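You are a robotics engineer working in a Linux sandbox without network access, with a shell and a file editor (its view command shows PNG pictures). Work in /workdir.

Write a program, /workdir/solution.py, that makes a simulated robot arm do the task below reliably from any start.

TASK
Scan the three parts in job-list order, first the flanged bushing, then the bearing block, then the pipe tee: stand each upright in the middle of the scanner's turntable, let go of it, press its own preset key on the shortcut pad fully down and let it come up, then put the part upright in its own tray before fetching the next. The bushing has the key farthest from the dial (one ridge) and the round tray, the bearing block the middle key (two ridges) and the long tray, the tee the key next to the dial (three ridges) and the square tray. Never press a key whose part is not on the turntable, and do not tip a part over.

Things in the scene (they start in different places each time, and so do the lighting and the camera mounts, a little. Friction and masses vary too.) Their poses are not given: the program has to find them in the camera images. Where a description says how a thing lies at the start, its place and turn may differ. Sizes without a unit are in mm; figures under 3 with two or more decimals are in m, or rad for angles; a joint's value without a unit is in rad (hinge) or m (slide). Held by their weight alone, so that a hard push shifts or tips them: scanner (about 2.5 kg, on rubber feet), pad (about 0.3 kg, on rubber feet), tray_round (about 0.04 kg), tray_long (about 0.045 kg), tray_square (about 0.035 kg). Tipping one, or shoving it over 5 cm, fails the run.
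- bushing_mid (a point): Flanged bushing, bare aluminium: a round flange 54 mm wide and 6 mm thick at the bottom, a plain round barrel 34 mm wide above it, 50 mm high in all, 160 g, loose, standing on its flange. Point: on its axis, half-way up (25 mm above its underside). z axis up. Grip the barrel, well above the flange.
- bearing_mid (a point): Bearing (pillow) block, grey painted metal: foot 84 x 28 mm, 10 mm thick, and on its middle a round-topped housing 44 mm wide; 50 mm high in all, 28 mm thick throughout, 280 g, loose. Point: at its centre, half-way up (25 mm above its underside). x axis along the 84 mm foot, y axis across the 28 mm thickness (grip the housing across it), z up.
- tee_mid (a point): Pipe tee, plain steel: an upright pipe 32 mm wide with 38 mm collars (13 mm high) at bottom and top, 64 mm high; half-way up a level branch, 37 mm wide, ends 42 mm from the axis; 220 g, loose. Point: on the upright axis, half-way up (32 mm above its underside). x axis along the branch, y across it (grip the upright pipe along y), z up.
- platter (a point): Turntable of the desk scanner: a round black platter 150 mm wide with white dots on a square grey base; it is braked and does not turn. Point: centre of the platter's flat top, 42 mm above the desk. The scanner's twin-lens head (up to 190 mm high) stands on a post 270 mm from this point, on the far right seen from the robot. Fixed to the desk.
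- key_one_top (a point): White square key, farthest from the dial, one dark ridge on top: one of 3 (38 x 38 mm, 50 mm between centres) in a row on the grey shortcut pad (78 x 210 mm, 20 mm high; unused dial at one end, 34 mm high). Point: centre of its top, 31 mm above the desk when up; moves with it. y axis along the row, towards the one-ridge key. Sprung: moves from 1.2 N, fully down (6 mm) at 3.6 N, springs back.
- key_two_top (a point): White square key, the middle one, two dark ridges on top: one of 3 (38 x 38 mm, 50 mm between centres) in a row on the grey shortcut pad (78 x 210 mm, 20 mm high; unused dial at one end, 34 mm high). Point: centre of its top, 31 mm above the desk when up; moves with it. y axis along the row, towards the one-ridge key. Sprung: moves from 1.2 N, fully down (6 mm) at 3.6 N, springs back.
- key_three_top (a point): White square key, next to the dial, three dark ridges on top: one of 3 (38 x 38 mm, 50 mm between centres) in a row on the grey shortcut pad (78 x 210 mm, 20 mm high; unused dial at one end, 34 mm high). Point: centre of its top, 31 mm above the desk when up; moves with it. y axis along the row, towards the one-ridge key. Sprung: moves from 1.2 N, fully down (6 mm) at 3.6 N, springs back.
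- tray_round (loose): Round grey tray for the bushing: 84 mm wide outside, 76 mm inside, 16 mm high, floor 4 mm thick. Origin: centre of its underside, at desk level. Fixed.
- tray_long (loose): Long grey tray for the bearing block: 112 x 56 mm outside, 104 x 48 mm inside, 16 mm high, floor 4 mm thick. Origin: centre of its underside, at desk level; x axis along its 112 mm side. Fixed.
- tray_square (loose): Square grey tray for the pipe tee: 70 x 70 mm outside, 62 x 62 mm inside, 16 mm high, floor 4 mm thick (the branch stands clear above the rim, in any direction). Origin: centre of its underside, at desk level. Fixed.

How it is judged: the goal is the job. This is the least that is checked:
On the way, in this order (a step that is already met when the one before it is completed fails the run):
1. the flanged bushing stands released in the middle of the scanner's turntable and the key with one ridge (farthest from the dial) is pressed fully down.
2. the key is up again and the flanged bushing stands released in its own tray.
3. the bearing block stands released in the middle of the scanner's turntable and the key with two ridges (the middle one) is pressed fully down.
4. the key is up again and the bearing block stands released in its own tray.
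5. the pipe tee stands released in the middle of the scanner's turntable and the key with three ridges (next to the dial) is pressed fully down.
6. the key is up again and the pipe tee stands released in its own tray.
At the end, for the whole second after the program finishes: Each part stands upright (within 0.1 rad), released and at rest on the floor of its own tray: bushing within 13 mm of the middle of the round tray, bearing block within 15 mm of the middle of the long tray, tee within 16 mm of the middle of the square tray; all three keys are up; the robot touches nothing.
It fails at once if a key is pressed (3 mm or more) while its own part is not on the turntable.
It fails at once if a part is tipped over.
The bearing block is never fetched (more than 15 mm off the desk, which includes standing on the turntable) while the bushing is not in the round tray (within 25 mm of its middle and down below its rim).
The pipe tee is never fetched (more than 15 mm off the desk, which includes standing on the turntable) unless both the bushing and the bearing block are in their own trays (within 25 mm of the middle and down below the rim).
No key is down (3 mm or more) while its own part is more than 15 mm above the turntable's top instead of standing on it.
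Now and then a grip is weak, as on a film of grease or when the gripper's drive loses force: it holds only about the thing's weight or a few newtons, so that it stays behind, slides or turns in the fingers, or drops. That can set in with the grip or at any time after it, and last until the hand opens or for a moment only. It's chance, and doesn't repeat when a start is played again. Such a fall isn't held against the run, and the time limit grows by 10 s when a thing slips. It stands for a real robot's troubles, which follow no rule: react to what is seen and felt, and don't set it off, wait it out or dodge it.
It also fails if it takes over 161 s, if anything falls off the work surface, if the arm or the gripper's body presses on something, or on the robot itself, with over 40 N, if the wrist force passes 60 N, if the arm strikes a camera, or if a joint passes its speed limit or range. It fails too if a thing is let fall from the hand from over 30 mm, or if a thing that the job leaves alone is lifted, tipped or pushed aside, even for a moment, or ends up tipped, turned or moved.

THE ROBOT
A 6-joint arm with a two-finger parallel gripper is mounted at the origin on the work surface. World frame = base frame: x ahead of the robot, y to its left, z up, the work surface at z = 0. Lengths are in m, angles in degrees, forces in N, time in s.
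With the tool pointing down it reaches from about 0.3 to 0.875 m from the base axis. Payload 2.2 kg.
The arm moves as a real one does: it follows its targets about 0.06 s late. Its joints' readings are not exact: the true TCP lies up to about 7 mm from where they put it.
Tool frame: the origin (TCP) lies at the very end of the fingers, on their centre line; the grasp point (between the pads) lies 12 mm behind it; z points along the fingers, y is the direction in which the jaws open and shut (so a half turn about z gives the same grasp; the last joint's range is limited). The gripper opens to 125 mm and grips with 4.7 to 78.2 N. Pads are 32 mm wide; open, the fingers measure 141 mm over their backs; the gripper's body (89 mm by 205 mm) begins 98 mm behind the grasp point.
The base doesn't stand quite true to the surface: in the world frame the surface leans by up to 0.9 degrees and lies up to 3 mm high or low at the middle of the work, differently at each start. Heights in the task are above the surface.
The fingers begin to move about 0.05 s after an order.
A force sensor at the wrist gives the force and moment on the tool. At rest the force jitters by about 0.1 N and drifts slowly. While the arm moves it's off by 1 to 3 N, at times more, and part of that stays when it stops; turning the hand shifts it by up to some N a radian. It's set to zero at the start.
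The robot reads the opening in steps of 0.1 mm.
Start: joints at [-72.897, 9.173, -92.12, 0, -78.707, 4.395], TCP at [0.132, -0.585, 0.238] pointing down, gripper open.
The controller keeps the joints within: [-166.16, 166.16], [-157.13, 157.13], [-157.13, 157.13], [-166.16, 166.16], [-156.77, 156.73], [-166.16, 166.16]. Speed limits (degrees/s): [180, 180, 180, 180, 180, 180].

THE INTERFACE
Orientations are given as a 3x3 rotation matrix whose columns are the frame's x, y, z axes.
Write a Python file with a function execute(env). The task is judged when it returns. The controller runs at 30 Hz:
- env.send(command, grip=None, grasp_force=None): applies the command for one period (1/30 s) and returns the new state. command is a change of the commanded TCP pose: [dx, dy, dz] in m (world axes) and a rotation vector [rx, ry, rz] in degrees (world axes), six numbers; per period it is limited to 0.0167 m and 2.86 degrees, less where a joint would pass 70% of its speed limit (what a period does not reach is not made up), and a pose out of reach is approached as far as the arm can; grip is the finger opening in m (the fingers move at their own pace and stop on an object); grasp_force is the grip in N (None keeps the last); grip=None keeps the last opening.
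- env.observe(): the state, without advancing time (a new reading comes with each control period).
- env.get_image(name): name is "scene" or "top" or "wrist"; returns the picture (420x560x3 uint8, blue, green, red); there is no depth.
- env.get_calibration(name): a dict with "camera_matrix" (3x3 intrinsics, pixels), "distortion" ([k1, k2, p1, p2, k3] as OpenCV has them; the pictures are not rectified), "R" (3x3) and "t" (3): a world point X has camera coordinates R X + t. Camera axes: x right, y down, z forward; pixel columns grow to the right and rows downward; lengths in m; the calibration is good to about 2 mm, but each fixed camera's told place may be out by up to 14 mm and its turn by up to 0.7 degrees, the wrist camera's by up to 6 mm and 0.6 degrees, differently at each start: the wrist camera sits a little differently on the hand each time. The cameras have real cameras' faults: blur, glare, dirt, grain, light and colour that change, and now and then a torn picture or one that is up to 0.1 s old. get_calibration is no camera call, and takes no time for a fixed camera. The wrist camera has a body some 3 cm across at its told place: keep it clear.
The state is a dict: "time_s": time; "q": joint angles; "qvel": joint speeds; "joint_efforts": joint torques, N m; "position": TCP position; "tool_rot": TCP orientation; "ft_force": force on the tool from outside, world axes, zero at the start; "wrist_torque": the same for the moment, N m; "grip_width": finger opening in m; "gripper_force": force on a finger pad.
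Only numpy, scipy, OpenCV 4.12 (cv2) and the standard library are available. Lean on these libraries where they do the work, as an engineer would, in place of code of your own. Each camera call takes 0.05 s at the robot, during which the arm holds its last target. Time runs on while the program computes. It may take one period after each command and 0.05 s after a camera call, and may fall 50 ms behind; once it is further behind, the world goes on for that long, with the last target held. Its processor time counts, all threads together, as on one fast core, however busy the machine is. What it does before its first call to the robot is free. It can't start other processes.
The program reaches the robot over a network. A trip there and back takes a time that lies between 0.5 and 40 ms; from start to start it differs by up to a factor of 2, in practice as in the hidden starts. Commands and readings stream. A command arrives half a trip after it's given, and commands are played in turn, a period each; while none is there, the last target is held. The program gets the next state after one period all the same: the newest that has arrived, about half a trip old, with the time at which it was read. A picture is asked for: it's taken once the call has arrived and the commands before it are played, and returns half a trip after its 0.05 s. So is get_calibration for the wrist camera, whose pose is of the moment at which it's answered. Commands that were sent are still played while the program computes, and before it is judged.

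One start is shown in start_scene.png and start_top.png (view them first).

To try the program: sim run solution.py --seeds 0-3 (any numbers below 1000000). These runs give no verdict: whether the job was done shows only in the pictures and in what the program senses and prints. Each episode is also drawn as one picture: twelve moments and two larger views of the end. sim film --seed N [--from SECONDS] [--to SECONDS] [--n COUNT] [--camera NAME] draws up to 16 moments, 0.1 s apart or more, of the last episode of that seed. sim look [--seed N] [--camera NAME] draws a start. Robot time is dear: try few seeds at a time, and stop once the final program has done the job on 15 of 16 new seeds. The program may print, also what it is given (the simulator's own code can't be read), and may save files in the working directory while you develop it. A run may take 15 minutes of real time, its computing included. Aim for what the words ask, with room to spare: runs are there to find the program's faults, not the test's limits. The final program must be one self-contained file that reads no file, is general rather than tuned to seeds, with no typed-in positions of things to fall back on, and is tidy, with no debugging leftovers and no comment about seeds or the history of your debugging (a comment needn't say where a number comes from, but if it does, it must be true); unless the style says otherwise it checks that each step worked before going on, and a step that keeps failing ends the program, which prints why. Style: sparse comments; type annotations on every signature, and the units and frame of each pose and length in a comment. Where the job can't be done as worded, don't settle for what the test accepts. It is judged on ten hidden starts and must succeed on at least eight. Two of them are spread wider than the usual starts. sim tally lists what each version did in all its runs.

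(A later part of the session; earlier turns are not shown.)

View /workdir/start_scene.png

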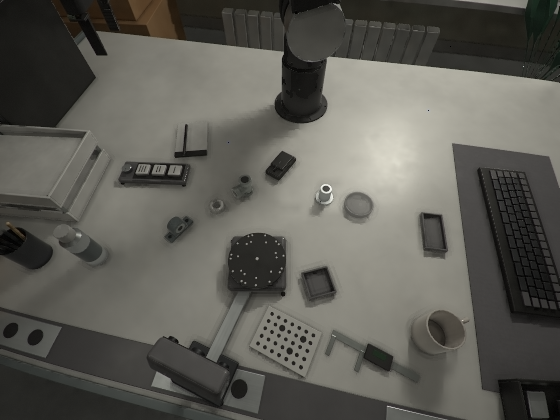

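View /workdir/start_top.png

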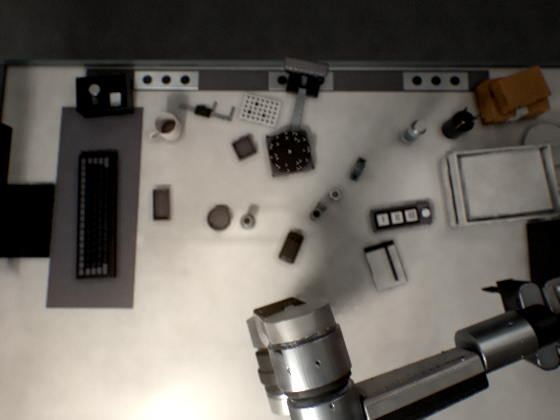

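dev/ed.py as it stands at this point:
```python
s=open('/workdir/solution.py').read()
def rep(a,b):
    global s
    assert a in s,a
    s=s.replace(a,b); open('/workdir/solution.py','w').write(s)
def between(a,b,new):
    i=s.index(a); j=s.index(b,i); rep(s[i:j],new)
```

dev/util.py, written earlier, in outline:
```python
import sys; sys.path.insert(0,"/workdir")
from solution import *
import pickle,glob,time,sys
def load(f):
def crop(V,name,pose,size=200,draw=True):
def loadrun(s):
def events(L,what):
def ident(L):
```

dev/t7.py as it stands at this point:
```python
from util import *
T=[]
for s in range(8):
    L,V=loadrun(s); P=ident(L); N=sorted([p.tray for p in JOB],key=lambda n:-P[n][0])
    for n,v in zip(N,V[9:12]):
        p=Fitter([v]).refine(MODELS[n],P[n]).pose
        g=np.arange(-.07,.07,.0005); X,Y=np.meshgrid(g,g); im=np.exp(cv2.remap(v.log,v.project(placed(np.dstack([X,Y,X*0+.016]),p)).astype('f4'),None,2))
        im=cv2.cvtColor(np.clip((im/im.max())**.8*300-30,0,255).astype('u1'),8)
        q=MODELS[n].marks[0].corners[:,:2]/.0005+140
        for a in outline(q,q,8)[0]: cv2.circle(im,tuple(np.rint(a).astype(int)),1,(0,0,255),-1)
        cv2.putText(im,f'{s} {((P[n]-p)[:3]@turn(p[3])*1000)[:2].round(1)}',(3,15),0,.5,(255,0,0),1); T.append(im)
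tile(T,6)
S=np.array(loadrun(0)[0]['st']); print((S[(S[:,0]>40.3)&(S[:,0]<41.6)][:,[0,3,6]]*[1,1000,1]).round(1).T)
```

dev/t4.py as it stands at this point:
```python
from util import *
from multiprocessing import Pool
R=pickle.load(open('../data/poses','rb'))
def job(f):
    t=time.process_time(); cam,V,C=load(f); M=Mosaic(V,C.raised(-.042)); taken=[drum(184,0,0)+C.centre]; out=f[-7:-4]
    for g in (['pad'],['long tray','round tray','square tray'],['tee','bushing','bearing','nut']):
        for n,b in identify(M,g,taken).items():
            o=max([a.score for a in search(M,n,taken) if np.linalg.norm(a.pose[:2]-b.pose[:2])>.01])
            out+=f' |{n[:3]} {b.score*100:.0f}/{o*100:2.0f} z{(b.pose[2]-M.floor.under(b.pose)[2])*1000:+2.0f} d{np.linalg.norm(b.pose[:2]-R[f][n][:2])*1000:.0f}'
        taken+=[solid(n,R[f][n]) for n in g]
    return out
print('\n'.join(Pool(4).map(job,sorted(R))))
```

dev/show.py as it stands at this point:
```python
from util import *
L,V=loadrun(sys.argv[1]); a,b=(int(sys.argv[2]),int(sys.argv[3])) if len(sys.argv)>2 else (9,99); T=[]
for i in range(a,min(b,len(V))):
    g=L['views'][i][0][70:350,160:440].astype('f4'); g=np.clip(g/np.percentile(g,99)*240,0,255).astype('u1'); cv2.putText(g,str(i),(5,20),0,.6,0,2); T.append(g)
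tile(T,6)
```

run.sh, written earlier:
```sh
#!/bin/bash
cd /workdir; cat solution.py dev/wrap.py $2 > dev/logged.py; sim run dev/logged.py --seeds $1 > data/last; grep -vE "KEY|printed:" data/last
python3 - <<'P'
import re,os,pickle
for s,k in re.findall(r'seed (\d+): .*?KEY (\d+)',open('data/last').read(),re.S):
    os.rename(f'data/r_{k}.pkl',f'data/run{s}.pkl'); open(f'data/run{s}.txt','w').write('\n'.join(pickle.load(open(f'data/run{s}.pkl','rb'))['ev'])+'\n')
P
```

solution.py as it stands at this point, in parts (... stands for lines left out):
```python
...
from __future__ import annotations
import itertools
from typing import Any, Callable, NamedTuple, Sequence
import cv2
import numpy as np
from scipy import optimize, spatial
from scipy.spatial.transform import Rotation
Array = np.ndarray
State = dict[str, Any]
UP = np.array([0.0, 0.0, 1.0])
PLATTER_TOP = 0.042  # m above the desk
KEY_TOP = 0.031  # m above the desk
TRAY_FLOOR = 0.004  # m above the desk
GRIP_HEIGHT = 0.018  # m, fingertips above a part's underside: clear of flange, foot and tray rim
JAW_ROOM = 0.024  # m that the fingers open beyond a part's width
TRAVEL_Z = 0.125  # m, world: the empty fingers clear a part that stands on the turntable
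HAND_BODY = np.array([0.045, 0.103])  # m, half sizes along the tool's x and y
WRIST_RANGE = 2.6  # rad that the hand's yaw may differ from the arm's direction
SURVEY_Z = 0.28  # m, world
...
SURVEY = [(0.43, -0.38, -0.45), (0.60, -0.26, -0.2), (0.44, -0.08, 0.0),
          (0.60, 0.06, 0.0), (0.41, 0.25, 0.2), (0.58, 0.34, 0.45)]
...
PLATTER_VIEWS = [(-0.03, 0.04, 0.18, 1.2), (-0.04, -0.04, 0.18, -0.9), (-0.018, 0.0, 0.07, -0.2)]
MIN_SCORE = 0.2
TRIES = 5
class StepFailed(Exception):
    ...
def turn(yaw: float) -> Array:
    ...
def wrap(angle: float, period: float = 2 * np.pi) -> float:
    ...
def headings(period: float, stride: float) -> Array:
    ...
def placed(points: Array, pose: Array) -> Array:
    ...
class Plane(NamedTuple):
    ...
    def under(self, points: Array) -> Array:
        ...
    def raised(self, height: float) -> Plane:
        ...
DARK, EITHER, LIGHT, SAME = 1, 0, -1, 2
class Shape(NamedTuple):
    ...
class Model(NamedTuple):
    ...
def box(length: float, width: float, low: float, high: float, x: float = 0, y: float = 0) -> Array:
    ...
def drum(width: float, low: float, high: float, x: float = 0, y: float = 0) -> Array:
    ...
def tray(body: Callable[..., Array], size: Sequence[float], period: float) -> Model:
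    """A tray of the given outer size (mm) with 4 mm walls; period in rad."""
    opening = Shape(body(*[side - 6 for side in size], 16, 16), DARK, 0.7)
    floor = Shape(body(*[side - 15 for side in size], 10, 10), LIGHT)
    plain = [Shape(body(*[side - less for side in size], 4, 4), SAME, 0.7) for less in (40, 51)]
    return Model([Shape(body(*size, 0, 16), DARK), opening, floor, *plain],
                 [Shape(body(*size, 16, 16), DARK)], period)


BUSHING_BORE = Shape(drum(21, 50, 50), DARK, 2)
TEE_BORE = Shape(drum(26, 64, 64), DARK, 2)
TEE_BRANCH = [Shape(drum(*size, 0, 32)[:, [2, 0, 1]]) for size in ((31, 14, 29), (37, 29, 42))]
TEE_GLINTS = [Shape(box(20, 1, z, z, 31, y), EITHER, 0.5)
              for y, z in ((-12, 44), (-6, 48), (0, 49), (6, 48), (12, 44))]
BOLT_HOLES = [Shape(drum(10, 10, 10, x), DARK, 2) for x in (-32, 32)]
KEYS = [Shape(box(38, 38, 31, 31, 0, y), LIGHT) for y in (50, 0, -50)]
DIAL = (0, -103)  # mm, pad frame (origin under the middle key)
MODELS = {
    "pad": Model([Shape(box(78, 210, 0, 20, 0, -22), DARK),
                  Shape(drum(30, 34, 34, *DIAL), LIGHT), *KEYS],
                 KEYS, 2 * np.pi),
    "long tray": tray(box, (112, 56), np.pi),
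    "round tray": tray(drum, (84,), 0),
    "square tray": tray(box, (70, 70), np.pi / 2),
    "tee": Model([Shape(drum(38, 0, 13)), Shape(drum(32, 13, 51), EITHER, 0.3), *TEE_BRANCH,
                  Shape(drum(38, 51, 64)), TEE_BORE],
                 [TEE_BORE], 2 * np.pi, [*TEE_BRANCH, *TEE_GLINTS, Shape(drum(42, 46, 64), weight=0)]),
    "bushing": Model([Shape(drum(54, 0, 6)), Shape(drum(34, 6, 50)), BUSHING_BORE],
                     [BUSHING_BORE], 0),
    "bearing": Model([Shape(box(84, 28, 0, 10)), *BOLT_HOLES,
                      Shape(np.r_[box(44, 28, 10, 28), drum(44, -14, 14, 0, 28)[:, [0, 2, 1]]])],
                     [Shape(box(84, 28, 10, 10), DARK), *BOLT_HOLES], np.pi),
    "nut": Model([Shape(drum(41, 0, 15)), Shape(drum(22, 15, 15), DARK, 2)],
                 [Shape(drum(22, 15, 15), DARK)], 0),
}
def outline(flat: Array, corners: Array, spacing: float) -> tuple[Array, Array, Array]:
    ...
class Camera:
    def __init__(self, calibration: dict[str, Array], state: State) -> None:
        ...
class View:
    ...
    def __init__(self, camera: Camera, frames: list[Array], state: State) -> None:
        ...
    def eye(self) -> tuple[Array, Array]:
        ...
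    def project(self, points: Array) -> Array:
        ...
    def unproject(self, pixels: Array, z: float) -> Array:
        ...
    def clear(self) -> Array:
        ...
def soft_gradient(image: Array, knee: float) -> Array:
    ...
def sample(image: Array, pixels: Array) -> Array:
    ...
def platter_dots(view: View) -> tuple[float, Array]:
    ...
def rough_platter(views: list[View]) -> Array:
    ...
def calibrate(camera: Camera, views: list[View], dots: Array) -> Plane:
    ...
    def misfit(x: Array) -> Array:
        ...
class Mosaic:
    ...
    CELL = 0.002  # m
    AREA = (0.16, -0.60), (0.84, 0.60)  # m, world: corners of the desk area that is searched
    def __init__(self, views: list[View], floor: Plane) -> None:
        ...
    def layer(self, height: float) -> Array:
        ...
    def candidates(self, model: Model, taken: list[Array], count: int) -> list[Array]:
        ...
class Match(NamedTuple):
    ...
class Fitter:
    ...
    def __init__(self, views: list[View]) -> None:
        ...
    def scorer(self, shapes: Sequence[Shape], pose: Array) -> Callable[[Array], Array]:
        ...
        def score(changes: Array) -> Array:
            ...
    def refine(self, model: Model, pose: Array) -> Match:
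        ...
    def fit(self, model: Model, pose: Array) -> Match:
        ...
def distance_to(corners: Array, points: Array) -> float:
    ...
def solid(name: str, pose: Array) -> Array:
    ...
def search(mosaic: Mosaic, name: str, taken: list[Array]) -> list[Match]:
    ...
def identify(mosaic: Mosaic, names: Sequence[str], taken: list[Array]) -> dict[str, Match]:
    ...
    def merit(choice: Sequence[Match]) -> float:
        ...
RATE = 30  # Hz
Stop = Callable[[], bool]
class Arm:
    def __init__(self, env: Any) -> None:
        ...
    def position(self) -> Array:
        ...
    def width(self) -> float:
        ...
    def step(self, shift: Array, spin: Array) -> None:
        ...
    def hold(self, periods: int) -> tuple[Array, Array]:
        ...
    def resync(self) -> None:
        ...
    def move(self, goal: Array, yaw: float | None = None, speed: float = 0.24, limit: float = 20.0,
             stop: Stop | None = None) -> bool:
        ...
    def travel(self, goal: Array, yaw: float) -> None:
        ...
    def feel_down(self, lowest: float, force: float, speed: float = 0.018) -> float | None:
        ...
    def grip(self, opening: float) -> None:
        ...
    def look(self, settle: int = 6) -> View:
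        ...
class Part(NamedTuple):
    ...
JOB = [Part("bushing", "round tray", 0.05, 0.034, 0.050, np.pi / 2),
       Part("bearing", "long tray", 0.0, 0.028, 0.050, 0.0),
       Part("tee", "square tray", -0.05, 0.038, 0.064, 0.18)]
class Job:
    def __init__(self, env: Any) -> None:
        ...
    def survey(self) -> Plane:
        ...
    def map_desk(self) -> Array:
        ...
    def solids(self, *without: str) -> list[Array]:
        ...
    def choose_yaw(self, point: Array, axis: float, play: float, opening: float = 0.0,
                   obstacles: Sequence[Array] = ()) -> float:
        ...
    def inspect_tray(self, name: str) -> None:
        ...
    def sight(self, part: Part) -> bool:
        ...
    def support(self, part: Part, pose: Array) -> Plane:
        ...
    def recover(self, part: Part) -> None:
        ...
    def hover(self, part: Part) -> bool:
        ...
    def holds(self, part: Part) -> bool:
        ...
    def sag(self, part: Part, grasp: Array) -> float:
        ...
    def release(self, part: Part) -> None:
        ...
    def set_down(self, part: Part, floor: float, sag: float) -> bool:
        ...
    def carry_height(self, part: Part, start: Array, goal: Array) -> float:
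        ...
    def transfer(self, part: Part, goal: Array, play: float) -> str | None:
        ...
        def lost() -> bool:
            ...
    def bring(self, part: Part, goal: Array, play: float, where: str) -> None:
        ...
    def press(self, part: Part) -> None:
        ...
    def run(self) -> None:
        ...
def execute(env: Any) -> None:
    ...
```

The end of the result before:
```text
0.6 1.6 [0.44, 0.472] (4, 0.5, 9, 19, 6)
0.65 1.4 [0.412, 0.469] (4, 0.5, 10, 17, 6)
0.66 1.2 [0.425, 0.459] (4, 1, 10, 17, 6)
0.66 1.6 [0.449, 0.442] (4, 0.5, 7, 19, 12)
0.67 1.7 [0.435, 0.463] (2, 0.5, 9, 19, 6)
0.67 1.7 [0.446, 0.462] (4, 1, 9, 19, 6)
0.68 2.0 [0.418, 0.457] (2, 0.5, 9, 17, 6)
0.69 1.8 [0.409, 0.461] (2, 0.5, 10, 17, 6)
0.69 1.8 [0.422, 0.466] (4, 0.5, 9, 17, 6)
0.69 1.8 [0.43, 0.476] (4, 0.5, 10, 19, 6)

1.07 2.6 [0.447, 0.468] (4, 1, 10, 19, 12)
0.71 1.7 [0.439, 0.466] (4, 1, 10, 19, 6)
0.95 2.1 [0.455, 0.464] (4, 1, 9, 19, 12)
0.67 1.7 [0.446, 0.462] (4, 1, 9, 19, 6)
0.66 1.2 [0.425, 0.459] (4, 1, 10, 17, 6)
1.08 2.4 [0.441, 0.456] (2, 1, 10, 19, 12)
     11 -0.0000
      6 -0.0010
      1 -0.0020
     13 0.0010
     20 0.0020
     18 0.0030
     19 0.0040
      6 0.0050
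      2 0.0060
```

```bash
cd /workdir/dev; python3 - <<'E'
from ed import *
between("    opening = Shape(body(","\n\nBUSHING_BORE",'''    def ring(wider: float, low: float, high: float) -> Array:  # mm
        return body(*np.add(size, wider), low, high)

    # The walls' inner faces show as a dark line between the lighter rim and floor.
    return Model([Shape(ring(3, 0, 16), DARK), Shape(ring(-9, 16, 16), DARK),
                  Shape(ring(-18, 6, 6), LIGHT), Shape(ring(-40, 4, 4), SAME, 0.7),
                  Shape(ring(-51, 4, 4), SAME, 0.7)], [Shape(ring(2, 16, 16), DARK)], period)
''')
E
cat > grips.py <<'E'
from util import *
from scipy import ndimage
for s in sys.argv[1:]:
    S=np.array(pickle.load(open(f'../data/run{s}.pkl','rb'))['st']); lab,n=ndimage.label((S[:,7]>.02)&(S[:,7]<.042)); o=''
    for i in range(1,n+1):
        a=S[lab==i]
        if len(a)>20: a=a[8:-4]; o+=f' |{a[0,0]:.0f}s F{a[:,8].min():.0f}-{a[:,8].max():.0f} w{a[:,7].min()*1e3:.1f}-{a[:,7].max()*1e3:.1f}'
    print(s,o)
E
python3 grips.py 0 1 2 3 4 5 6 7; python3 t7.py; OMP_NUM_THREADS=1 python3 t4.py | sed 's/z[+-]0 //g' | cut -c1-62; ./run.sh 8-15 | grep -v drawn;  python3 grips.py 8 9 10 11 12 13 14 15
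```

View /workdir/pics/m0.png

```text
0  |32s F50-50 w32.7-32.7 |45s F50-50 w32.7-32.7 |56s F50-50 w27.9-27.9 |69s F50-50 w27.9-27.9 |83s F50-50 w36.2-36.2 |97s F50-50 w36.2-36.2
1  |31s F34-50 w32.7-32.9 |46s F50-50 w32.7-32.7 |59s F50-50 w27.9-27.9 |75s F50-50 w27.9-27.9 |85s F50-50 w36.2-36.2 |101s F50-50 w36.2-36.2
2  |31s F50-50 w32.7-32.7 |46s F45-50 w32.7-32.8 |60s F50-50 w27.9-27.9 |75s F50-50 w27.9-27.9 |87s F50-50 w36.2-36.2 |103s F50-50 w36.2-36.2
3  |31s F9-50 w32.7-33.2 |45s F50-50 w32.7-32.7 |56s F50-50 w27.9-27.9 |70s F50-50 w27.9-27.9 |81s F50-50 w36.2-36.2 |96s F50-50 w36.2-36.2
4  |31s F50-50 w32.7-32.7 |47s F50-50 w32.7-32.7 |57s F50-50 w27.9-27.9 |71s F50-50 w27.9-27.9 |83s F50-50 w36.2-36.2 |98s F50-50 w36.2-36.2
5  |31s F50-50 w32.7-32.8 |45s F50-50 w32.8-32.8 |56s F50-50 w27.9-27.9 |70s F50-50 w27.9-27.9 |84s F50-50 w36.2-36.2 |98s F50-50 w36.2-36.2
6  |30s F50-50 w32.7-32.7 |43s F50-50 w32.7-32.7 |53s F35-50 w27.9-27.9 |67s F50-50 w27.9-27.9 |79s F50-50 w36.2-36.2 |93s F50-50 w36.2-36.2
7  |31s F50-50 w32.8-32.8 |44s F50-50 w32.8-32.8 |55s F50-50 w27.9-27.9 |68s F50-50 w27.9-27.9 |81s F50-50 w36.2-36.2 |95s F50-50 w36.2-36.2
[[40.3 40.4 40.4 40.4 40.5 40.5 40.5 40.6 40.6 40.6 40.7 40.7 40.7 40.8 40.8 40.8 40.9 40.9 40.9 41.  41.  41.  41.1 41.1 41.1 41.2 41.2 41.2 41.3 41.3 41.3 41.4 41.4 41.4 41.5 41.5 41.5 41.6 41.6]
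 [35.3 34.6 33.9 33.  32.2 31.3 30.5 29.7 29.  28.3 27.7 27.1 26.6 26.  25.4 24.8 24.2 23.6 23.  22.4 21.8 21.7 21.6 21.6 21.6 21.6 21.5 21.6 21.6 21.6 21.6 21.8 22.5 25.  29.5 35.7 43.5 52.9 63.3]
 [-0.2 -0.1 -0.1 -0.1 -0.2 -0.3 -0.1 -0.2 -0.3 -0.3  0.7  1.4  1.6  1.8  1.9  2.   2.5  2.6  2.7  3.2  5.7  9.5 12.6 14.4 14.  13.8 14.3 13.8 14.1 14.  13.2  6.  -0.  -2.4 -3.8 -3.5 -2.8 -1.7 -1. ]]
002 |pad 45/32 d1 |lon 33/16 d2 |rou 40/20 d2 |squ 35/20 d1 |t
003 |pad 52/38 d1 |lon 41/17 d2 |rou 44/18 d1 |squ 37/20 d3 |t
004 |pad 49/35 d1 |lon 35/14 d5 |rou 44/20 d2 |squ 41/20 d3 |t
005 |pad 58/46 d1 |lon 43/10 d7 |rou 44/27 d2 |squ 41/22 d2 |t
006 |pad 45/33 d1 |lon 30/13 d3 |rou 37/20 d3 |squ 35/17 d4 |t
007 |pad 55/39 d1 |lon 44/16 d2 |rou 41/20 d1 |squ 41/20 d2 |t
008 |pad 49/35 d1 |lon 41/14 d1 |rou 40/18 d3 |squ 41/18 d2 |t
009 |pad 51/42 d1 |lon 39/17 d6 |rou 40/26 d2 |squ 37/23 d6 |t
010 |pad 55/40 d1 |lon 39/16 d4 |rou 43/19 d2 |squ 43/20 d2 |t
011 |pad 53/38 d2 |lon 42/19 d2 |rou 44/20 d2 |squ 38/22 d2 |t
012 |pad 60/44 d1 |lon 40/19 d8 |rou 40/29 d3 |squ 42/20 d5 |t
013 |pad 58/43 d1 |lon 44/13 d3 |rou 46/27 d2 |squ 44/21 d2 |t
014 |pad 59/45 d1 |lon 43/14 d3 |rou 42/23 d4 |squ 36/19 d1 |t
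015 |pad 64/53 d1 |lon 42/13 d3 |rou 43/23 d3 |squ 40/20 d0 |t
seed 8: ran (103.46 s, 3.44 s of it while the program computed)
  peaks (forces smoothed over 0.04 s; joint_speed as a share of its limit): {'wrist_N': 17.02, 'joint_speed': 0.52}
    All three parts are scanned and in their trays.
seed 9: ran (106.52 s, 3.52 s of it while the program computed)
  peaks (forces smoothed over 0.04 s; joint_speed as a share of its limit): {'wrist_N': 20.13, 'joint_speed': 0.53}
    All three parts are scanned and in their trays.
seed 10: ran (108.63 s, 3.57 s of it while the program computed)
  peaks (forces smoothed over 0.04 s; joint_speed as a share of its limit): {'wrist_N': 19.17, 'joint_speed': 0.58}
    All three parts are scanned and in their trays.
seed 11: ran (106.72 s, 3.52 s of it while the program computed)
  peaks (forces smoothed over 0.04 s; joint_speed as a share of its limit): {'wrist_N': 20.03, 'joint_speed': 0.65}
    All three parts are scanned and in their trays.
seed 12: ran (103.33 s, 3.17 s of it while the program computed)
  peaks (forces smoothed over 0.04 s; joint_speed as a share of its limit): {'wrist_N': 15.34, 'joint_speed': 0.55}
    All three parts are scanned and in their trays.
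seed 13: ran (107.93 s, 3.48 s of it while the program computed)
  peaks (forces smoothed over 0.04 s; joint_speed as a share of its limit): {'wrist_N': 17.49, 'joint_speed': 0.67}
    tee to the turntable: it came to stand off the middle
    All three parts are scanned and in their trays.
seed 14: ran (105.8 s, 3.62 s of it while the program computed)
  peaks (forces smoothed over 0.04 s; joint_speed as a share of its limit): {'wrist_N': 14.19, 'joint_speed': 0.54}
    All three parts are scanned and in their trays.
seed 15: ran (105.76 s, 3.27 s of it while the program computed)
  peaks (forces smoothed over 0.04 s; joint_speed as a share of its limit): {'wrist_N': 19.05, 'joint_speed': 0.52}
    All three parts are scanned and in their trays.
8 run
8  |30s F50-50 w32.7-32.7 |44s F50-50 w32.7-32.7 |56s F50-50 w27.9-27.9 |69s F50-50 w27.9-27.9 |82s F50-50 w36.2-36.2 |96s F50-50 w36.2-36.2
9  |32s F50-50 w32.7-32.7 |46s F50-50 w32.7-32.7 |58s F50-50 w27.9-27.9 |72s F50-50 w27.9-27.9 |84s F50-50 w36.2-36.2 |98s F50-50 w36.2-36.2
10  |31s F50-50 w32.7-32.7 |46s F50-50 w32.7-32.7 |59s F50-50 w27.9-27.9 |74s F50-50 w27.9-27.9 |85s F50-50 w36.2-36.2 |101s F50-50 w36.2-36.2
11  |32s F50-50 w32.7-32.7 |46s F50-50 w32.7-32.7 |56s F50-50 w27.9-27.9 |71s F50-50 w27.9-27.9 |83s F50-50 w36.2-36.2 |97s F50-50 w36.2-36.2
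12  |31s F50-50 w32.7-32.7 |46s F50-50 w32.7-32.7 |56s F50-50 w27.9-27.9 |69s F50-50 w27.9-27.9 |80s F50-50 w36.2-36.2 |94s F50-50 w36.3-36.3
13  |30s F50-50 w32.7-32.7 |44s F50-50 w32.7-32.7 |54s F50-50 w27.9-27.9 |67s F50-50 w27.9-27.9 |78s F27-50 w36.2-36.5 |86s F50-50 w36.2-36.2 |99s F50-50 w36.2-36.2
14  |30s F50-50 w32.7-32.7 |44s F50-50 w32.7-32.7 |56s F50-50 w27.9-27.9 |70s F50-50 w27.9-27.9 |81s F50-50 w36.2-36.2 |96s F50-50 w36.2-36.2
15  |31s F50-50 w32.7-32.7 |44s F50-50 w32.7-32.8 |56s F50-50 w27.9-27.9 |70s F50-50 w27.9-27.9 |82s F50-50 w36.2-36.2 |97s F50-50 w36.2-36.2
```

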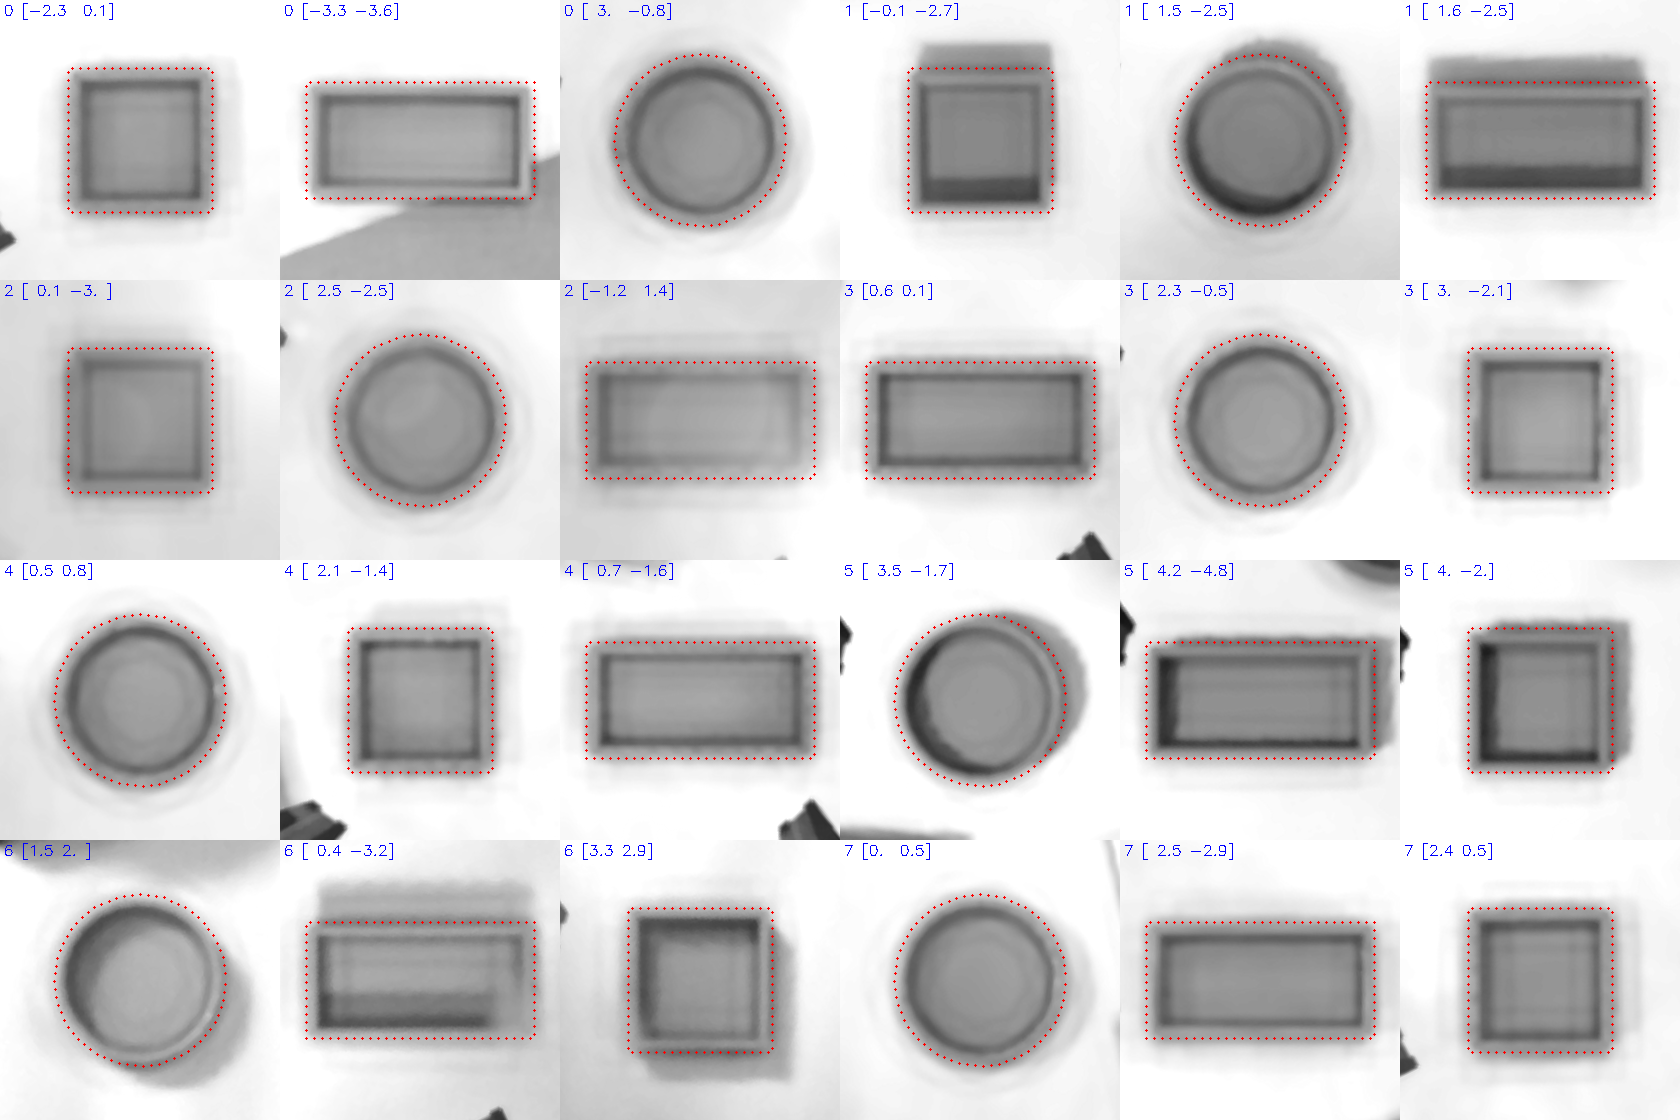

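```bash
cd /workdir/dev; tail -28 ../data/run13.txt | head -18; python3 show.py 13 30 42; cat > tr.py <<'E'
from util import *
S=np.array(pickle.load(open(f'../data/run{sys.argv[1]}.pkl','rb'))['st']); a,b,k=map(float,sys.argv[2:5])
print((S[(S[:,0]>a)&(S[:,0]<b)][::int(k)]*[1,1e3,1e3,1e3,1,1,1,1e3,1,1e3,1e3,1e3]).round(1))
E
python3 tr.py 13 77.3 82.5 3; python3 tr.py 3 30 35.5 4
```

View /workdir/pics/m0.png

```text
  71.2-  72.2 v28 feel_down(0.0123 3.0000) -> 0.0186
  70.4-  72.5 v28 set_down(bearing 0.0003 0.0050) -> True
  74.0-  74.0 v29 refine([528.3, 169.8, 0.3, 38.3]) -> 0.50@[529.0, 170.3, 0.3, 38.3]
  64.3-  74.0 v29 transfer(bearing [528.0, 169.9, 0.3, 38.3] 0.0000) -> None
  76.5-  76.5 v30 refine([476.8, -35.8, -4.0, 4755.2]) -> 0.36@[476.3, -35.3, -4.0, 4779.1]
  79.4-  79.7 v31 sag(tee [-0.0, -0.0, -18.0, 6307.0]) -> 0.0060
  81.0-  81.2 v32 sag(tee [-0.0, -0.0, -18.0, 6307.0]) -> 0.0060
  81.7-  82.5 v32 feel_down(0.0488 3.0000) -> 0.0588
  81.2-  82.7 v32 set_down(tee 0.0368 0.0060) -> True
  84.0-  84.0 v33 refine([631.0, -25.7, 36.8, 5319.1]) -> 0.54@[630.5, -25.2, 36.8, 5331.0]
  74.0-  84.0 v33 transfer(tee [633.5, -31.7, 36.8, 0.0] 1.5708) -> it came to stand off the middle
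  84.8-  84.8 v34 refine([630.5, -25.2, 36.9, 5331.0]) -> 0.53@[630.8, -25.2, 36.9, 5323.8]
  86.9-  87.2 v35 sag(tee [-0.0, -0.0, -18.0, 6276.0]) -> 0.0040
  87.5-  87.8 v36 sag(tee [-0.0, -0.0, -18.0, 6276.0]) -> 0.0040
  88.3-  89.0 v36 feel_down(0.0488 3.0000) -> 0.0580
  87.8-  89.2 v36 set_down(tee 0.0368 0.0040) -> True
  90.6-  90.6 v37 refine([630.9, -26.4, 36.8, 5323.8]) -> 0.53@[630.6, -25.9, 36.8, 5331.0]
  84.0-  90.6 v37 transfer(tee [633.5, -31.7, 36.8, 0.0] 1.5708) -> None
[[  77.3  476.6  -35.6   91.4   -0.6   -0.4    1.    62.     0.    37.6   37.2    4.3]
 [  77.4  476.2  -35.6   74.8    0.5   -0.3    0.3   62.     0.    26.9   32.2   -5.1]
 [  77.5  475.9  -35.6   57.7    0.     0.4   -0.2   62.     0.    28.4   27.4    6.8]
 [  77.6  475.5  -35.6   41.8   -0.6   -0.5   -0.7   62.     0.    42.    19.9   13.3]
 [  77.7  475.2  -35.7   28.6    0.5    0.3   -1.    62.     0.    25.2   32.    -1. ]
 [  77.8  475.4  -35.7   19.8    0.3   -0.    -1.1   62.     0.    34.1   27.5   -2.2]
 [  77.9  475.9  -35.6   15.4   -0.1    0.1   -1.2   62.     0.    28.6   33.4   -8.1]
 [  78.   476.5  -35.4   14.4   -0.2    0.3   -0.7   62.     0.    26.8   36.7    9.2]
 [  78.1  476.9  -35.3   14.6    0.     0.4   -0.3   54.4    0.    44.4   13.5   14.4]
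 [  78.2  476.7  -35.2   14.4   -0.     0.4   -1.2   36.2   50.    64.1   56.5  -22.2]
 [  78.3  476.7  -35.2   14.4   -0.2    0.1   -1.3   36.2   50.    16.8   14.6   -6.8]
 [  78.4  476.7  -35.2   14.4   -0.2    0.3   -0.9   36.2   50.    57.1    5.6    2. ]
 [  78.5  476.2  -35.2   14.8   -0.2    0.2   -3.8   36.2   50.    73.2    7.5    7.4]
 [  78.6  474.9  -35.3   18.3    0.2    0.1   -3.3   36.5   26.8  -30.6   -7.7   -3.8]
 [  78.7  473.6  -35.2   24.9   -0.7    0.4   -4.2   36.2   50.    99.2  136.8  -12.5]
 [  78.8  475.3  -35.1   35.7   -0.1    0.1   -3.7   36.2   50.    88.6   12.3    4.1]
 [  78.9  476.4  -35.1   47.6   -0.    -0.4   -2.9   36.2   50.    40.2   34.1   -8.4]
 [  79.   476.7  -35.2   58.9   -0.1   -0.2   -2.3   36.2   50.    39.3   48.6   -5. ]
 [  79.1  476.9  -35.1   68.6   -0.4    0.7   -2.8   36.2   50.    52.7   41.9   -3.3]
 [  79.2  476.9  -35.1   75.6   -0.4    0.3   -2.7   36.2   50.    59.1   26.8   11.9]
 [  79.3  476.8  -35.1   79.3   -0.4    0.1   -2.6   36.2   50.    55.2   52.1    1.5]
 [  79.4  476.4  -35.1   80.1   -0.2    0.1   -2.9   36.2   50.    36.2   40.6    4.6]
 [  79.8  476.2  -35.1   80.    -0.1    0.2   -3.1   36.2   50.    32.9   44.9    9.9]
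 [  79.9  476.2  -35.1   80.1   -0.6    0.2   -3.4   36.2   50.    55.6   80.4  -19.2]
 [  80.   478.7  -35.    80.6   -1.     0.3   -3.1   36.2   50.    48.   122.1   -7.5]
 [  80.1  485.7  -34.8   80.6   -1.3   -0.1   -2.9   36.2   50.    39.8  207.9    5.9]
 [  80.2  498.6  -34.5   80.4   -1.4   -0.1   -3.7   36.2   50.    31.7  174.8   -9.8]
 [  80.3  516.9  -34.1   80.1   -1.5   -0.1   -3.2   36.2   50.    37.8  134.6   -1.7]
 [  80.4  539.2  -33.6   79.8   -0.7    0.    -3.5   36.2   50.    52.5   89.2   -9.5]
 [  80.5  563.1  -33.1   79.3   -0.3   -0.2   -2.8   36.2   50.    47.8   15.3   10.8]
 [  80.6  586.3  -32.6   78.7    0.5    0.4   -3.5   36.2   50.    39.4  -49.     1.1]
 [  80.7  606.2  -32.2   78.2    0.4   -0.1   -3.    36.2   50.    46.2  -77.1    9.6]
 [  80.8  621.1  -31.9   77.8    1.2    0.    -3.    36.2   50.    52.5 -115.6   13. ]
 [  80.9  630.1  -31.7   77.6    1.3    0.3   -3.1   36.2   50.    61.  -129.6    6.6]
 [  81.   633.   -31.7   78.1    0.2   -0.2   -3.4   36.2   50.    46.7  -45.5   28.5]
 [  81.2  633.7  -31.6   80.     0.1    0.1   -3.1   36.2   50.    60.     6.7   -0.7]
 [  81.4  633.7  -31.6   80.2   -0.2    0.    -3.2   36.2   50.    47.    46.7    5.8]
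 [  81.5  634.   -31.6   80.    -1.    -0.2   -2.2   36.2   50.    56.   182.6    2. ]
 [  81.6  635.5  -31.7   75.3    1.     0.5   -2.4   36.2   50.    58.6  -83.7    5.5]
 [  81.7  632.5  -31.7   68.9   -0.7    0.1   -4.5   36.2   50.    74.3  130.8    9.7]
 [  81.8  632.7  -31.7   68.5   -0.6   -0.1   -3.3   36.2   50.    65.7   52.7   22.7]
 [  81.9  633.5  -31.7   68.6   -0.2   -0.    -2.9   36.2   50.    55.6   34.3    7.3]
 [  82.   634.1  -31.7   67.7    0.2   -0.3   -3.    36.2   50.    34.4   11.1   15.1]
 [  82.1  634.5  -31.7   66.1   -0.     0.    -3.1   36.2   50.    71.7   32.8   -6.3]
 [  82.2  633.8  -31.7   63.7    0.     0.1   -3.3   36.2   50.    30.    79.7   -7.5]
 [  82.3  633.7  -31.7   61.7   -0.1    0.1   -2.9   36.2   50.    61.5   54.8  -18.6]
 [  82.4  633.8  -31.7   59.9    0.     0.    -2.8   36.2   50.    72.5   45.4  -13.6]
 [  82.5  633.9  -31.7   58.8   -1.5    0.1    1.7   36.2   50.    63.4  342.3  -18. ]]
[[  30.   456.4 -170.9   55.2    0.1    0.4    0.3   58.     0.    13.2    9.5   -9.1]
 [  30.2  456.  -170.8   34.7    0.2   -0.1    0.1   58.     0.    20.2    9.3  -10.6]
 [  30.3  455.9 -170.8   20.1   -0.7   -0.4   -0.8   58.     0.    28.9   14.9    3.9]
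 [  30.4  456.3 -171.    13.1    0.1   -0.4   -0.7   58.     0.    29.1   19.4    1.7]
 [  30.6  457.  -171.1   12.    -0.3   -0.    -0.1   58.     0.    22.    26.5   -0.9]
 [  30.7  456.9 -171.1   12.    -0.5    0.1   -0.1   36.8    0.    47.1   37.7    7.4]
 [  30.8  457.  -171.1   12.    -0.2    0.1   -0.1   32.7   50.    74.6  -45.3   -7.2]
 [  31.   457.  -171.1   12.     0.     0.1   -0.2   32.7   50.    29.4  -51.   -14.6]
 [  31.1  456.  -170.9   13.7   -0.1   -0.1   -2.    32.7   50.    20.3    4.9    1. ]
 [  31.2  454.2 -170.3   20.7   -1.1    0.5   -2.4   32.7   50.    38.3   71.6    1.2]
 [  31.4  455.8 -170.8   34.1    0.3    0.1   -1.7   33.2    9.4   10.3   -6.9    8.2]
 [  31.5  456.6 -171.    49.4   -0.1    0.6   -1.4   32.7   50.    34.2    9.9   18. ]
 [  31.6  457.  -171.1   63.5    0.     0.3   -1.3   32.7   50.    36.    11.6    1.5]
 [  31.8  457.1 -171.1   74.1   -0.    -0.5   -1.1   32.7   50.    30.3   -9.5   -3.6]
 [  31.9  456.9 -171.    79.5   -0.1    0.2   -1.4   32.7   50.    16.7   24.4   -3.1]
 [  32.   456.5 -170.9   80.3   -0.1   -0.1   -1.5   32.7   50.    32.4    6.4    9.9]
 [  32.4  456.4 -170.9   80.3   -0.2    0.    -1.5   32.7   50.    31.1   12.4    6.4]
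 [  32.6  457.  -170.6   80.6   -0.8   -1.    -1.8   32.7   50.   -83.3   59.7    6.3]
 [  32.7  461.  -164.9   81.    -0.    -1.    -0.8   32.7   50.   -75.5   58.1    4.3]
 [  32.8  468.9 -151.6   80.7   -0.9   -0.6   -0.8   32.7   50.   -65.5   54.9   -1.8]
 [  33.   480.9 -131.5   80.6   -0.8   -1.6   -1.4   32.7   50.   -24.8   57.     5.9]
 [  33.1  496.  -106.5   80.5   -0.5   -0.4   -1.    32.7   50.    -2.6   40.5    2.4]
 [  33.2  512.7  -79.    80.4   -1.    -0.1   -1.9   32.7   50.    29.6    4.9   -9.4]
 [  33.4  529.   -52.1   80.2   -0.    -1.    -0.8   32.7   50.    61.7  -14.4   10. ]
 [  33.5  543.   -28.8   79.9   -0.4   -0.1   -1.    32.7   50.   105.8  -44.7   -8.5]
 [  33.6  553.3  -11.9   79.9    0.7    0.7   -1.5   32.7   50.   101.8  -43.3   10.2]
 [  33.8  559.3   -2.4   80.1    0.6    0.5   -1.4   32.7   50.    97.6  -27.6   12.1]
 [  33.9  561.4    0.8   80.3   -0.2    0.4   -1.5   32.7   50.    69.3  -25.3   -7.7]
 [  34.3  561.4    0.7   80.3   -0.2   -0.    -1.5   32.7   50.    32.2    6.3  -11.4]
 [  34.4  561.4    0.8   80.3   -0.9   -0.2   -0.7   32.7   50.    21.2   63.5  -10.1]
 [  34.5  564.     0.9   75.1    0.8    0.2   -0.4   32.7   50.    16.6 -114.2   12.7]
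 [  34.7  560.5    0.7   67.5   -0.7   -0.1   -2.7   32.7   50.     1.3   83.5   -4.5]
 [  34.8  562.     0.9   68.2    0.5    0.2   -0.7   32.7   50.    28.1  -98.8   -8.8]
 [  34.9  562.4    1.1   67.2    0.1   -0.    -0.8   32.7   50.    44.3  -18.2   -3.9]
 [  35.1  562.2    1.1   64.6   -0.5    0.3   -1.4   32.7   50.    32.2   14.9   -3.8]
 [  35.2  561.8    1.    61.8   -0.4   -0.1   -1.4   32.7   50.    20.4    6.6    7.4]
 [  35.3  562.4    0.9   61.4   -2.7    0.2   10.3   32.7   50.   334.4  676.8   30.2]
 [  35.5  562.4    0.9   61.4   -2.1    0.2    6.8   32.7   50.   262.7  467.7   32.3]]
```

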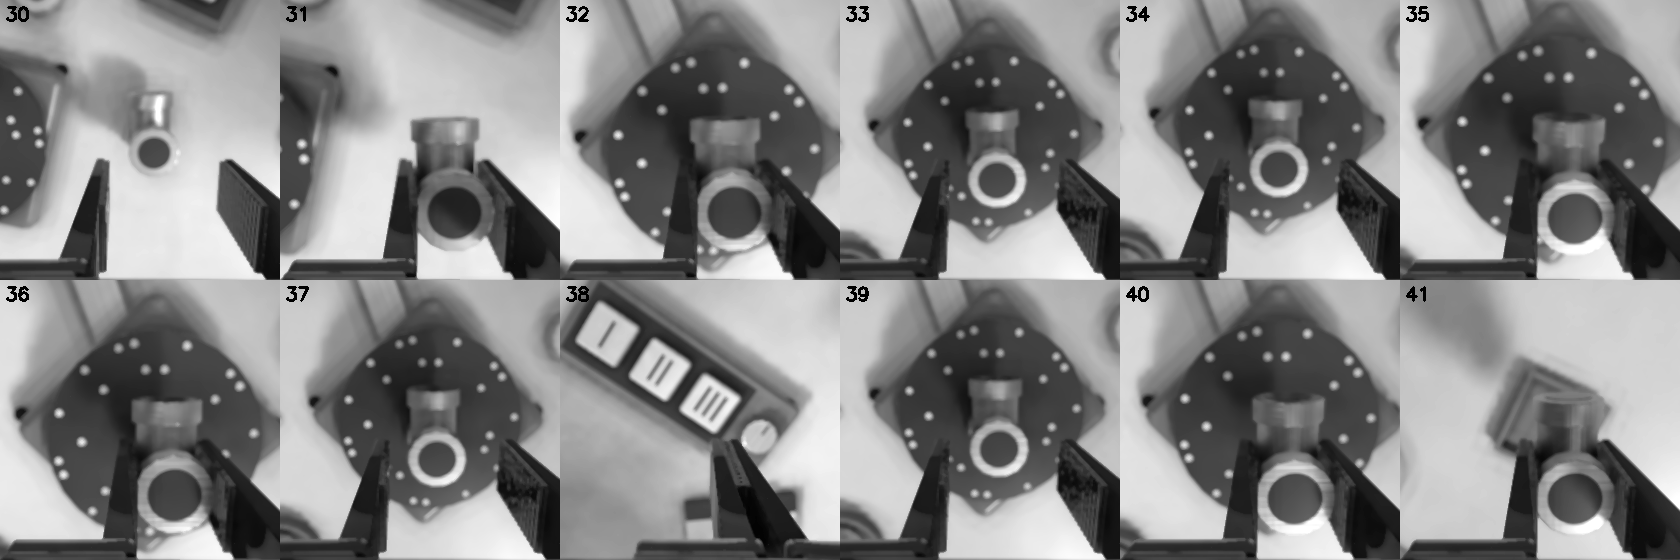

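```bash
cd /workdir/dev; python3 tr.py 13 85.6 90.3 3; grep -h -B1 "transfer" ../data/run{8,9,10,11,12,13}.txt | grep -v '^--' | paste - - | sed -E 's/.*-> ([0-9.]+)@\[([-0-9.]+), ([-0-9.]+),.*transfer\((\w+) \[([-0-9.]+), ([-0-9.]+),.*/\4 \1 \2 \3 \5 \6/' | awk '{printf "%s %s %.1f %.1f; ",$1,$2,$3-$5,$4-$6}'; cd ..; sim film --seed 13 --from 85.5 --to 90 --n 12 --camera wrist
```

```text
[[  85.6  630.6  -25.    84.6   -0.2   -0.8   -0.4   62.     0.    47.9   32.9   10.4]
 [  85.7  630.1  -25.1   70.4    0.3   -0.4   -1.5   62.     0.    32.8   38.8    5.6]
 [  85.8  629.9  -25.    60.2    0.4    0.    -1.4   62.     0.    37.2   15.8  -13.5]
 [  85.9  630.1  -25.    55.3   -0.3    0.1   -1.3   62.     0.    24.4   20.9   -4.3]
 [  86.   630.9  -25.    55.    -0.3   -0.2   -0.4   62.     0.    49.8   25.5   -3. ]
 [  86.1  631.   -25.    55.1   -0.1    0.    -0.3   47.     0.    38.3   25.8   -5.6]
 [  86.2  630.9  -25.    54.9   -0.1   -0.3   -1.7   36.2   50.     4.6   34.7   13.6]
 [  86.3  630.9  -25.    54.9   -0.2   -0.2   -1.5   36.2   50.    50.5   30.7    3.4]
 [  86.4  630.8  -25.    54.9    0.    -0.1   -3.3   36.2   50.    52.2   28.    -8.5]
 [  86.5  629.9  -25.    56.8    0.5   -0.1   -4.2   36.2   50.    47.1   27.8    4.8]
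 [  86.6  628.8  -25.    62.3   -0.2   -0.    -4.    36.2   50.    53.5  112.2  -13.3]
 [  86.7  630.5  -25.    70.9   -0.2   -0.1   -2.5   36.2   50.    56.    38.4   -8.4]
 [  86.8  631.7  -24.9   77.9   -0.1    0.4   -2.6   36.2   50.    61.6   12.4    0.6]
 [  86.9  631.6  -24.9   80.8    0.1    0.2   -2.5   36.2   50.    39.3   24.7   -5.3]
 [  87.2  631.1  -24.9   80.7   -0.    -0.    -2.9   36.2   50.    27.4   23.4   14. ]
 [  87.4  631.1  -25.1   80.7    0.3   -0.2   -2.8   36.2   50.    -9.3    7.5   -4.4]
 [  87.5  631.5  -26.8   80.3   -0.6    1.1   -3.4   36.2   50.   206.4  107.2    3.9]
 [  87.6  633.6  -32.    80.1    0.4   -1.1   -3.    36.2   50.  -102.   -43.4    1.1]
 [  87.9  633.6  -32.3   80.    -0.     0.4   -3.1   36.2   50.    98.    51.     9.1]
 [  88.   633.6  -32.6   80.     0.    -0.1   -3.    36.2   50.    31.4   28.3   -5. ]
 [  88.1  634.9  -32.4   78.8    0.1   -0.    -1.9   36.2   50.    33.4   32.1   18. ]
 [  88.2  635.1  -32.1   72.4   -0.2   -0.    -3.    36.2   50.    48.   -15.8   -8.4]
 [  88.3  632.1  -32.    66.2   -0.5   -0.2   -4.3   36.2   50.    41.5  136.9   -3.8]
 [  88.4  633.   -31.9   66.5    0.1   -0.3   -2.7   36.2   50.    62.3   32.3   -1.8]
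 [  88.5  633.3  -31.7   66.2   -0.4    0.1   -3.1   36.2   50.    49.9   75.9  -12.9]
 [  88.6  634.2  -31.7   65.8    0.5    0.    -2.7   36.2   50.    49.4    4.     0.7]
 [  88.7  634.7  -31.7   64.3    0.2   -0.1   -3.    36.2   50.    58.4   41.9    5.4]
 [  88.8  633.8  -31.7   61.7   -0.2   -0.    -2.8   36.2   50.    61.1   53.    -1.5]
 [  88.9  633.7  -31.7   59.8   -0.1    0.1   -2.8   36.2   50.    58.    45.9    7.5]
 [  89.   633.8  -31.7   58.    -0.2    0.2   -0.5   36.2   50.   138.1   69.9   -7.2]
 [  89.1  634.4  -31.7   57.8   -1.3    0.7    5.1   36.2   50.   161.   393.4   -4.1]
 [  89.2  634.4  -31.7   57.8   -1.4    0.6    4.3   36.2   50.   133.9  363.7  -19.6]
 [  89.3  634.4  -31.7   57.8   -1.     0.1    1.7   36.2   50.    88.8  217.4    0.2]
 [  89.4  634.2  -31.8   57.6    0.    -0.2   -0.6   51.3    0.    39.6   10.6   11.3]
 [  89.5  634.   -31.7   57.8   -0.1   -0.    -0.4   60.7    0.    35.3   12.     4.9]
 [  89.6  633.9  -31.8   58.    -0.1   -0.    -0.5   61.9    0.    22.1   11.7    0.9]
 [  89.7  633.9  -31.7   58.2   -0.1    0.    -0.4   62.     0.    27.    34.3    3.6]
 [  89.8  633.4  -31.8   58.5    0.6   -0.1   -0.8   62.     0.    26.   -53.4   -8.6]
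 [  89.9  629.1  -31.8   63.8   -1.2    0.2   -4.    62.     0.    25.   113.    -4.4]
 [  90.   630.   -31.7   84.9   -0.7    0.7   -1.6   62.     0.    27.8   34.7    2.8]
 [  90.1  633.8  -31.6  111.2   -0.5    0.2    1.3   62.     0.    35.7    3.9   13.5]
 [  90.2  635.7  -31.6  126.9   -0.1    0.3    2.4   62.     0.    13.9   10.8   13.1]
 [  90.3  634.3  -31.6  127.     0.     0.3   -0.5   62.     0.    33.3  -11.5   -7.1]]
bushing 0.63 0.3 0.3; bushing 0.60 0.6 1.1; bearing 0.52 0.3 0.3; bearing 0.52 0.2 1.0; tee 0.50 0.4 0.6; tee 0.42 1.1 0.1; bushing 0.56 -0.6 0.3; bushing 0.53 -0.2 0.3; bearing 0.51 0.3 0.2; bearing 0.54 -0.2 0.6; tee 0.47 0.0 0.9; tee 0.40 0.1 1.0; bushing 0.62 -0.2 1.0; bushing 0.59 1.5 1.4; bearing 0.55 0.2 0.7; bearing 0.54 0.8 1.5; tee 0.51 0.4 0.8; tee 0.43 0.6 1.2; bushing 0.61 -0.6 0.8; bushing 0.57 1.0 0.7; bearing 0.52 0.3 0.6; bearing 0.50 0.6 0.9; tee 0.52 -0.1 0.7; tee 0.42 0.3 1.0; bushing 0.64 -1.5 0.1; bushing 0.59 0.5 0.9; bearing 0.61 1.3 0.3; bearing 0.59 0.7 1.0; tee 0.55 0.7 0.4; tee 0.50 1.1 0.9; bushing 0.60 -0.1 0.5; bushing 0.56 1.0 1.2; bearing 0.58 -0.1 0.1; bearing 0.50 1.0 0.4; tee 0.54 -3.0 6.5; tee 0.53 -2.9 5.8; tee 0.46 0.7 1.2; picture: /workdir/pics/part_1_13.png
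```

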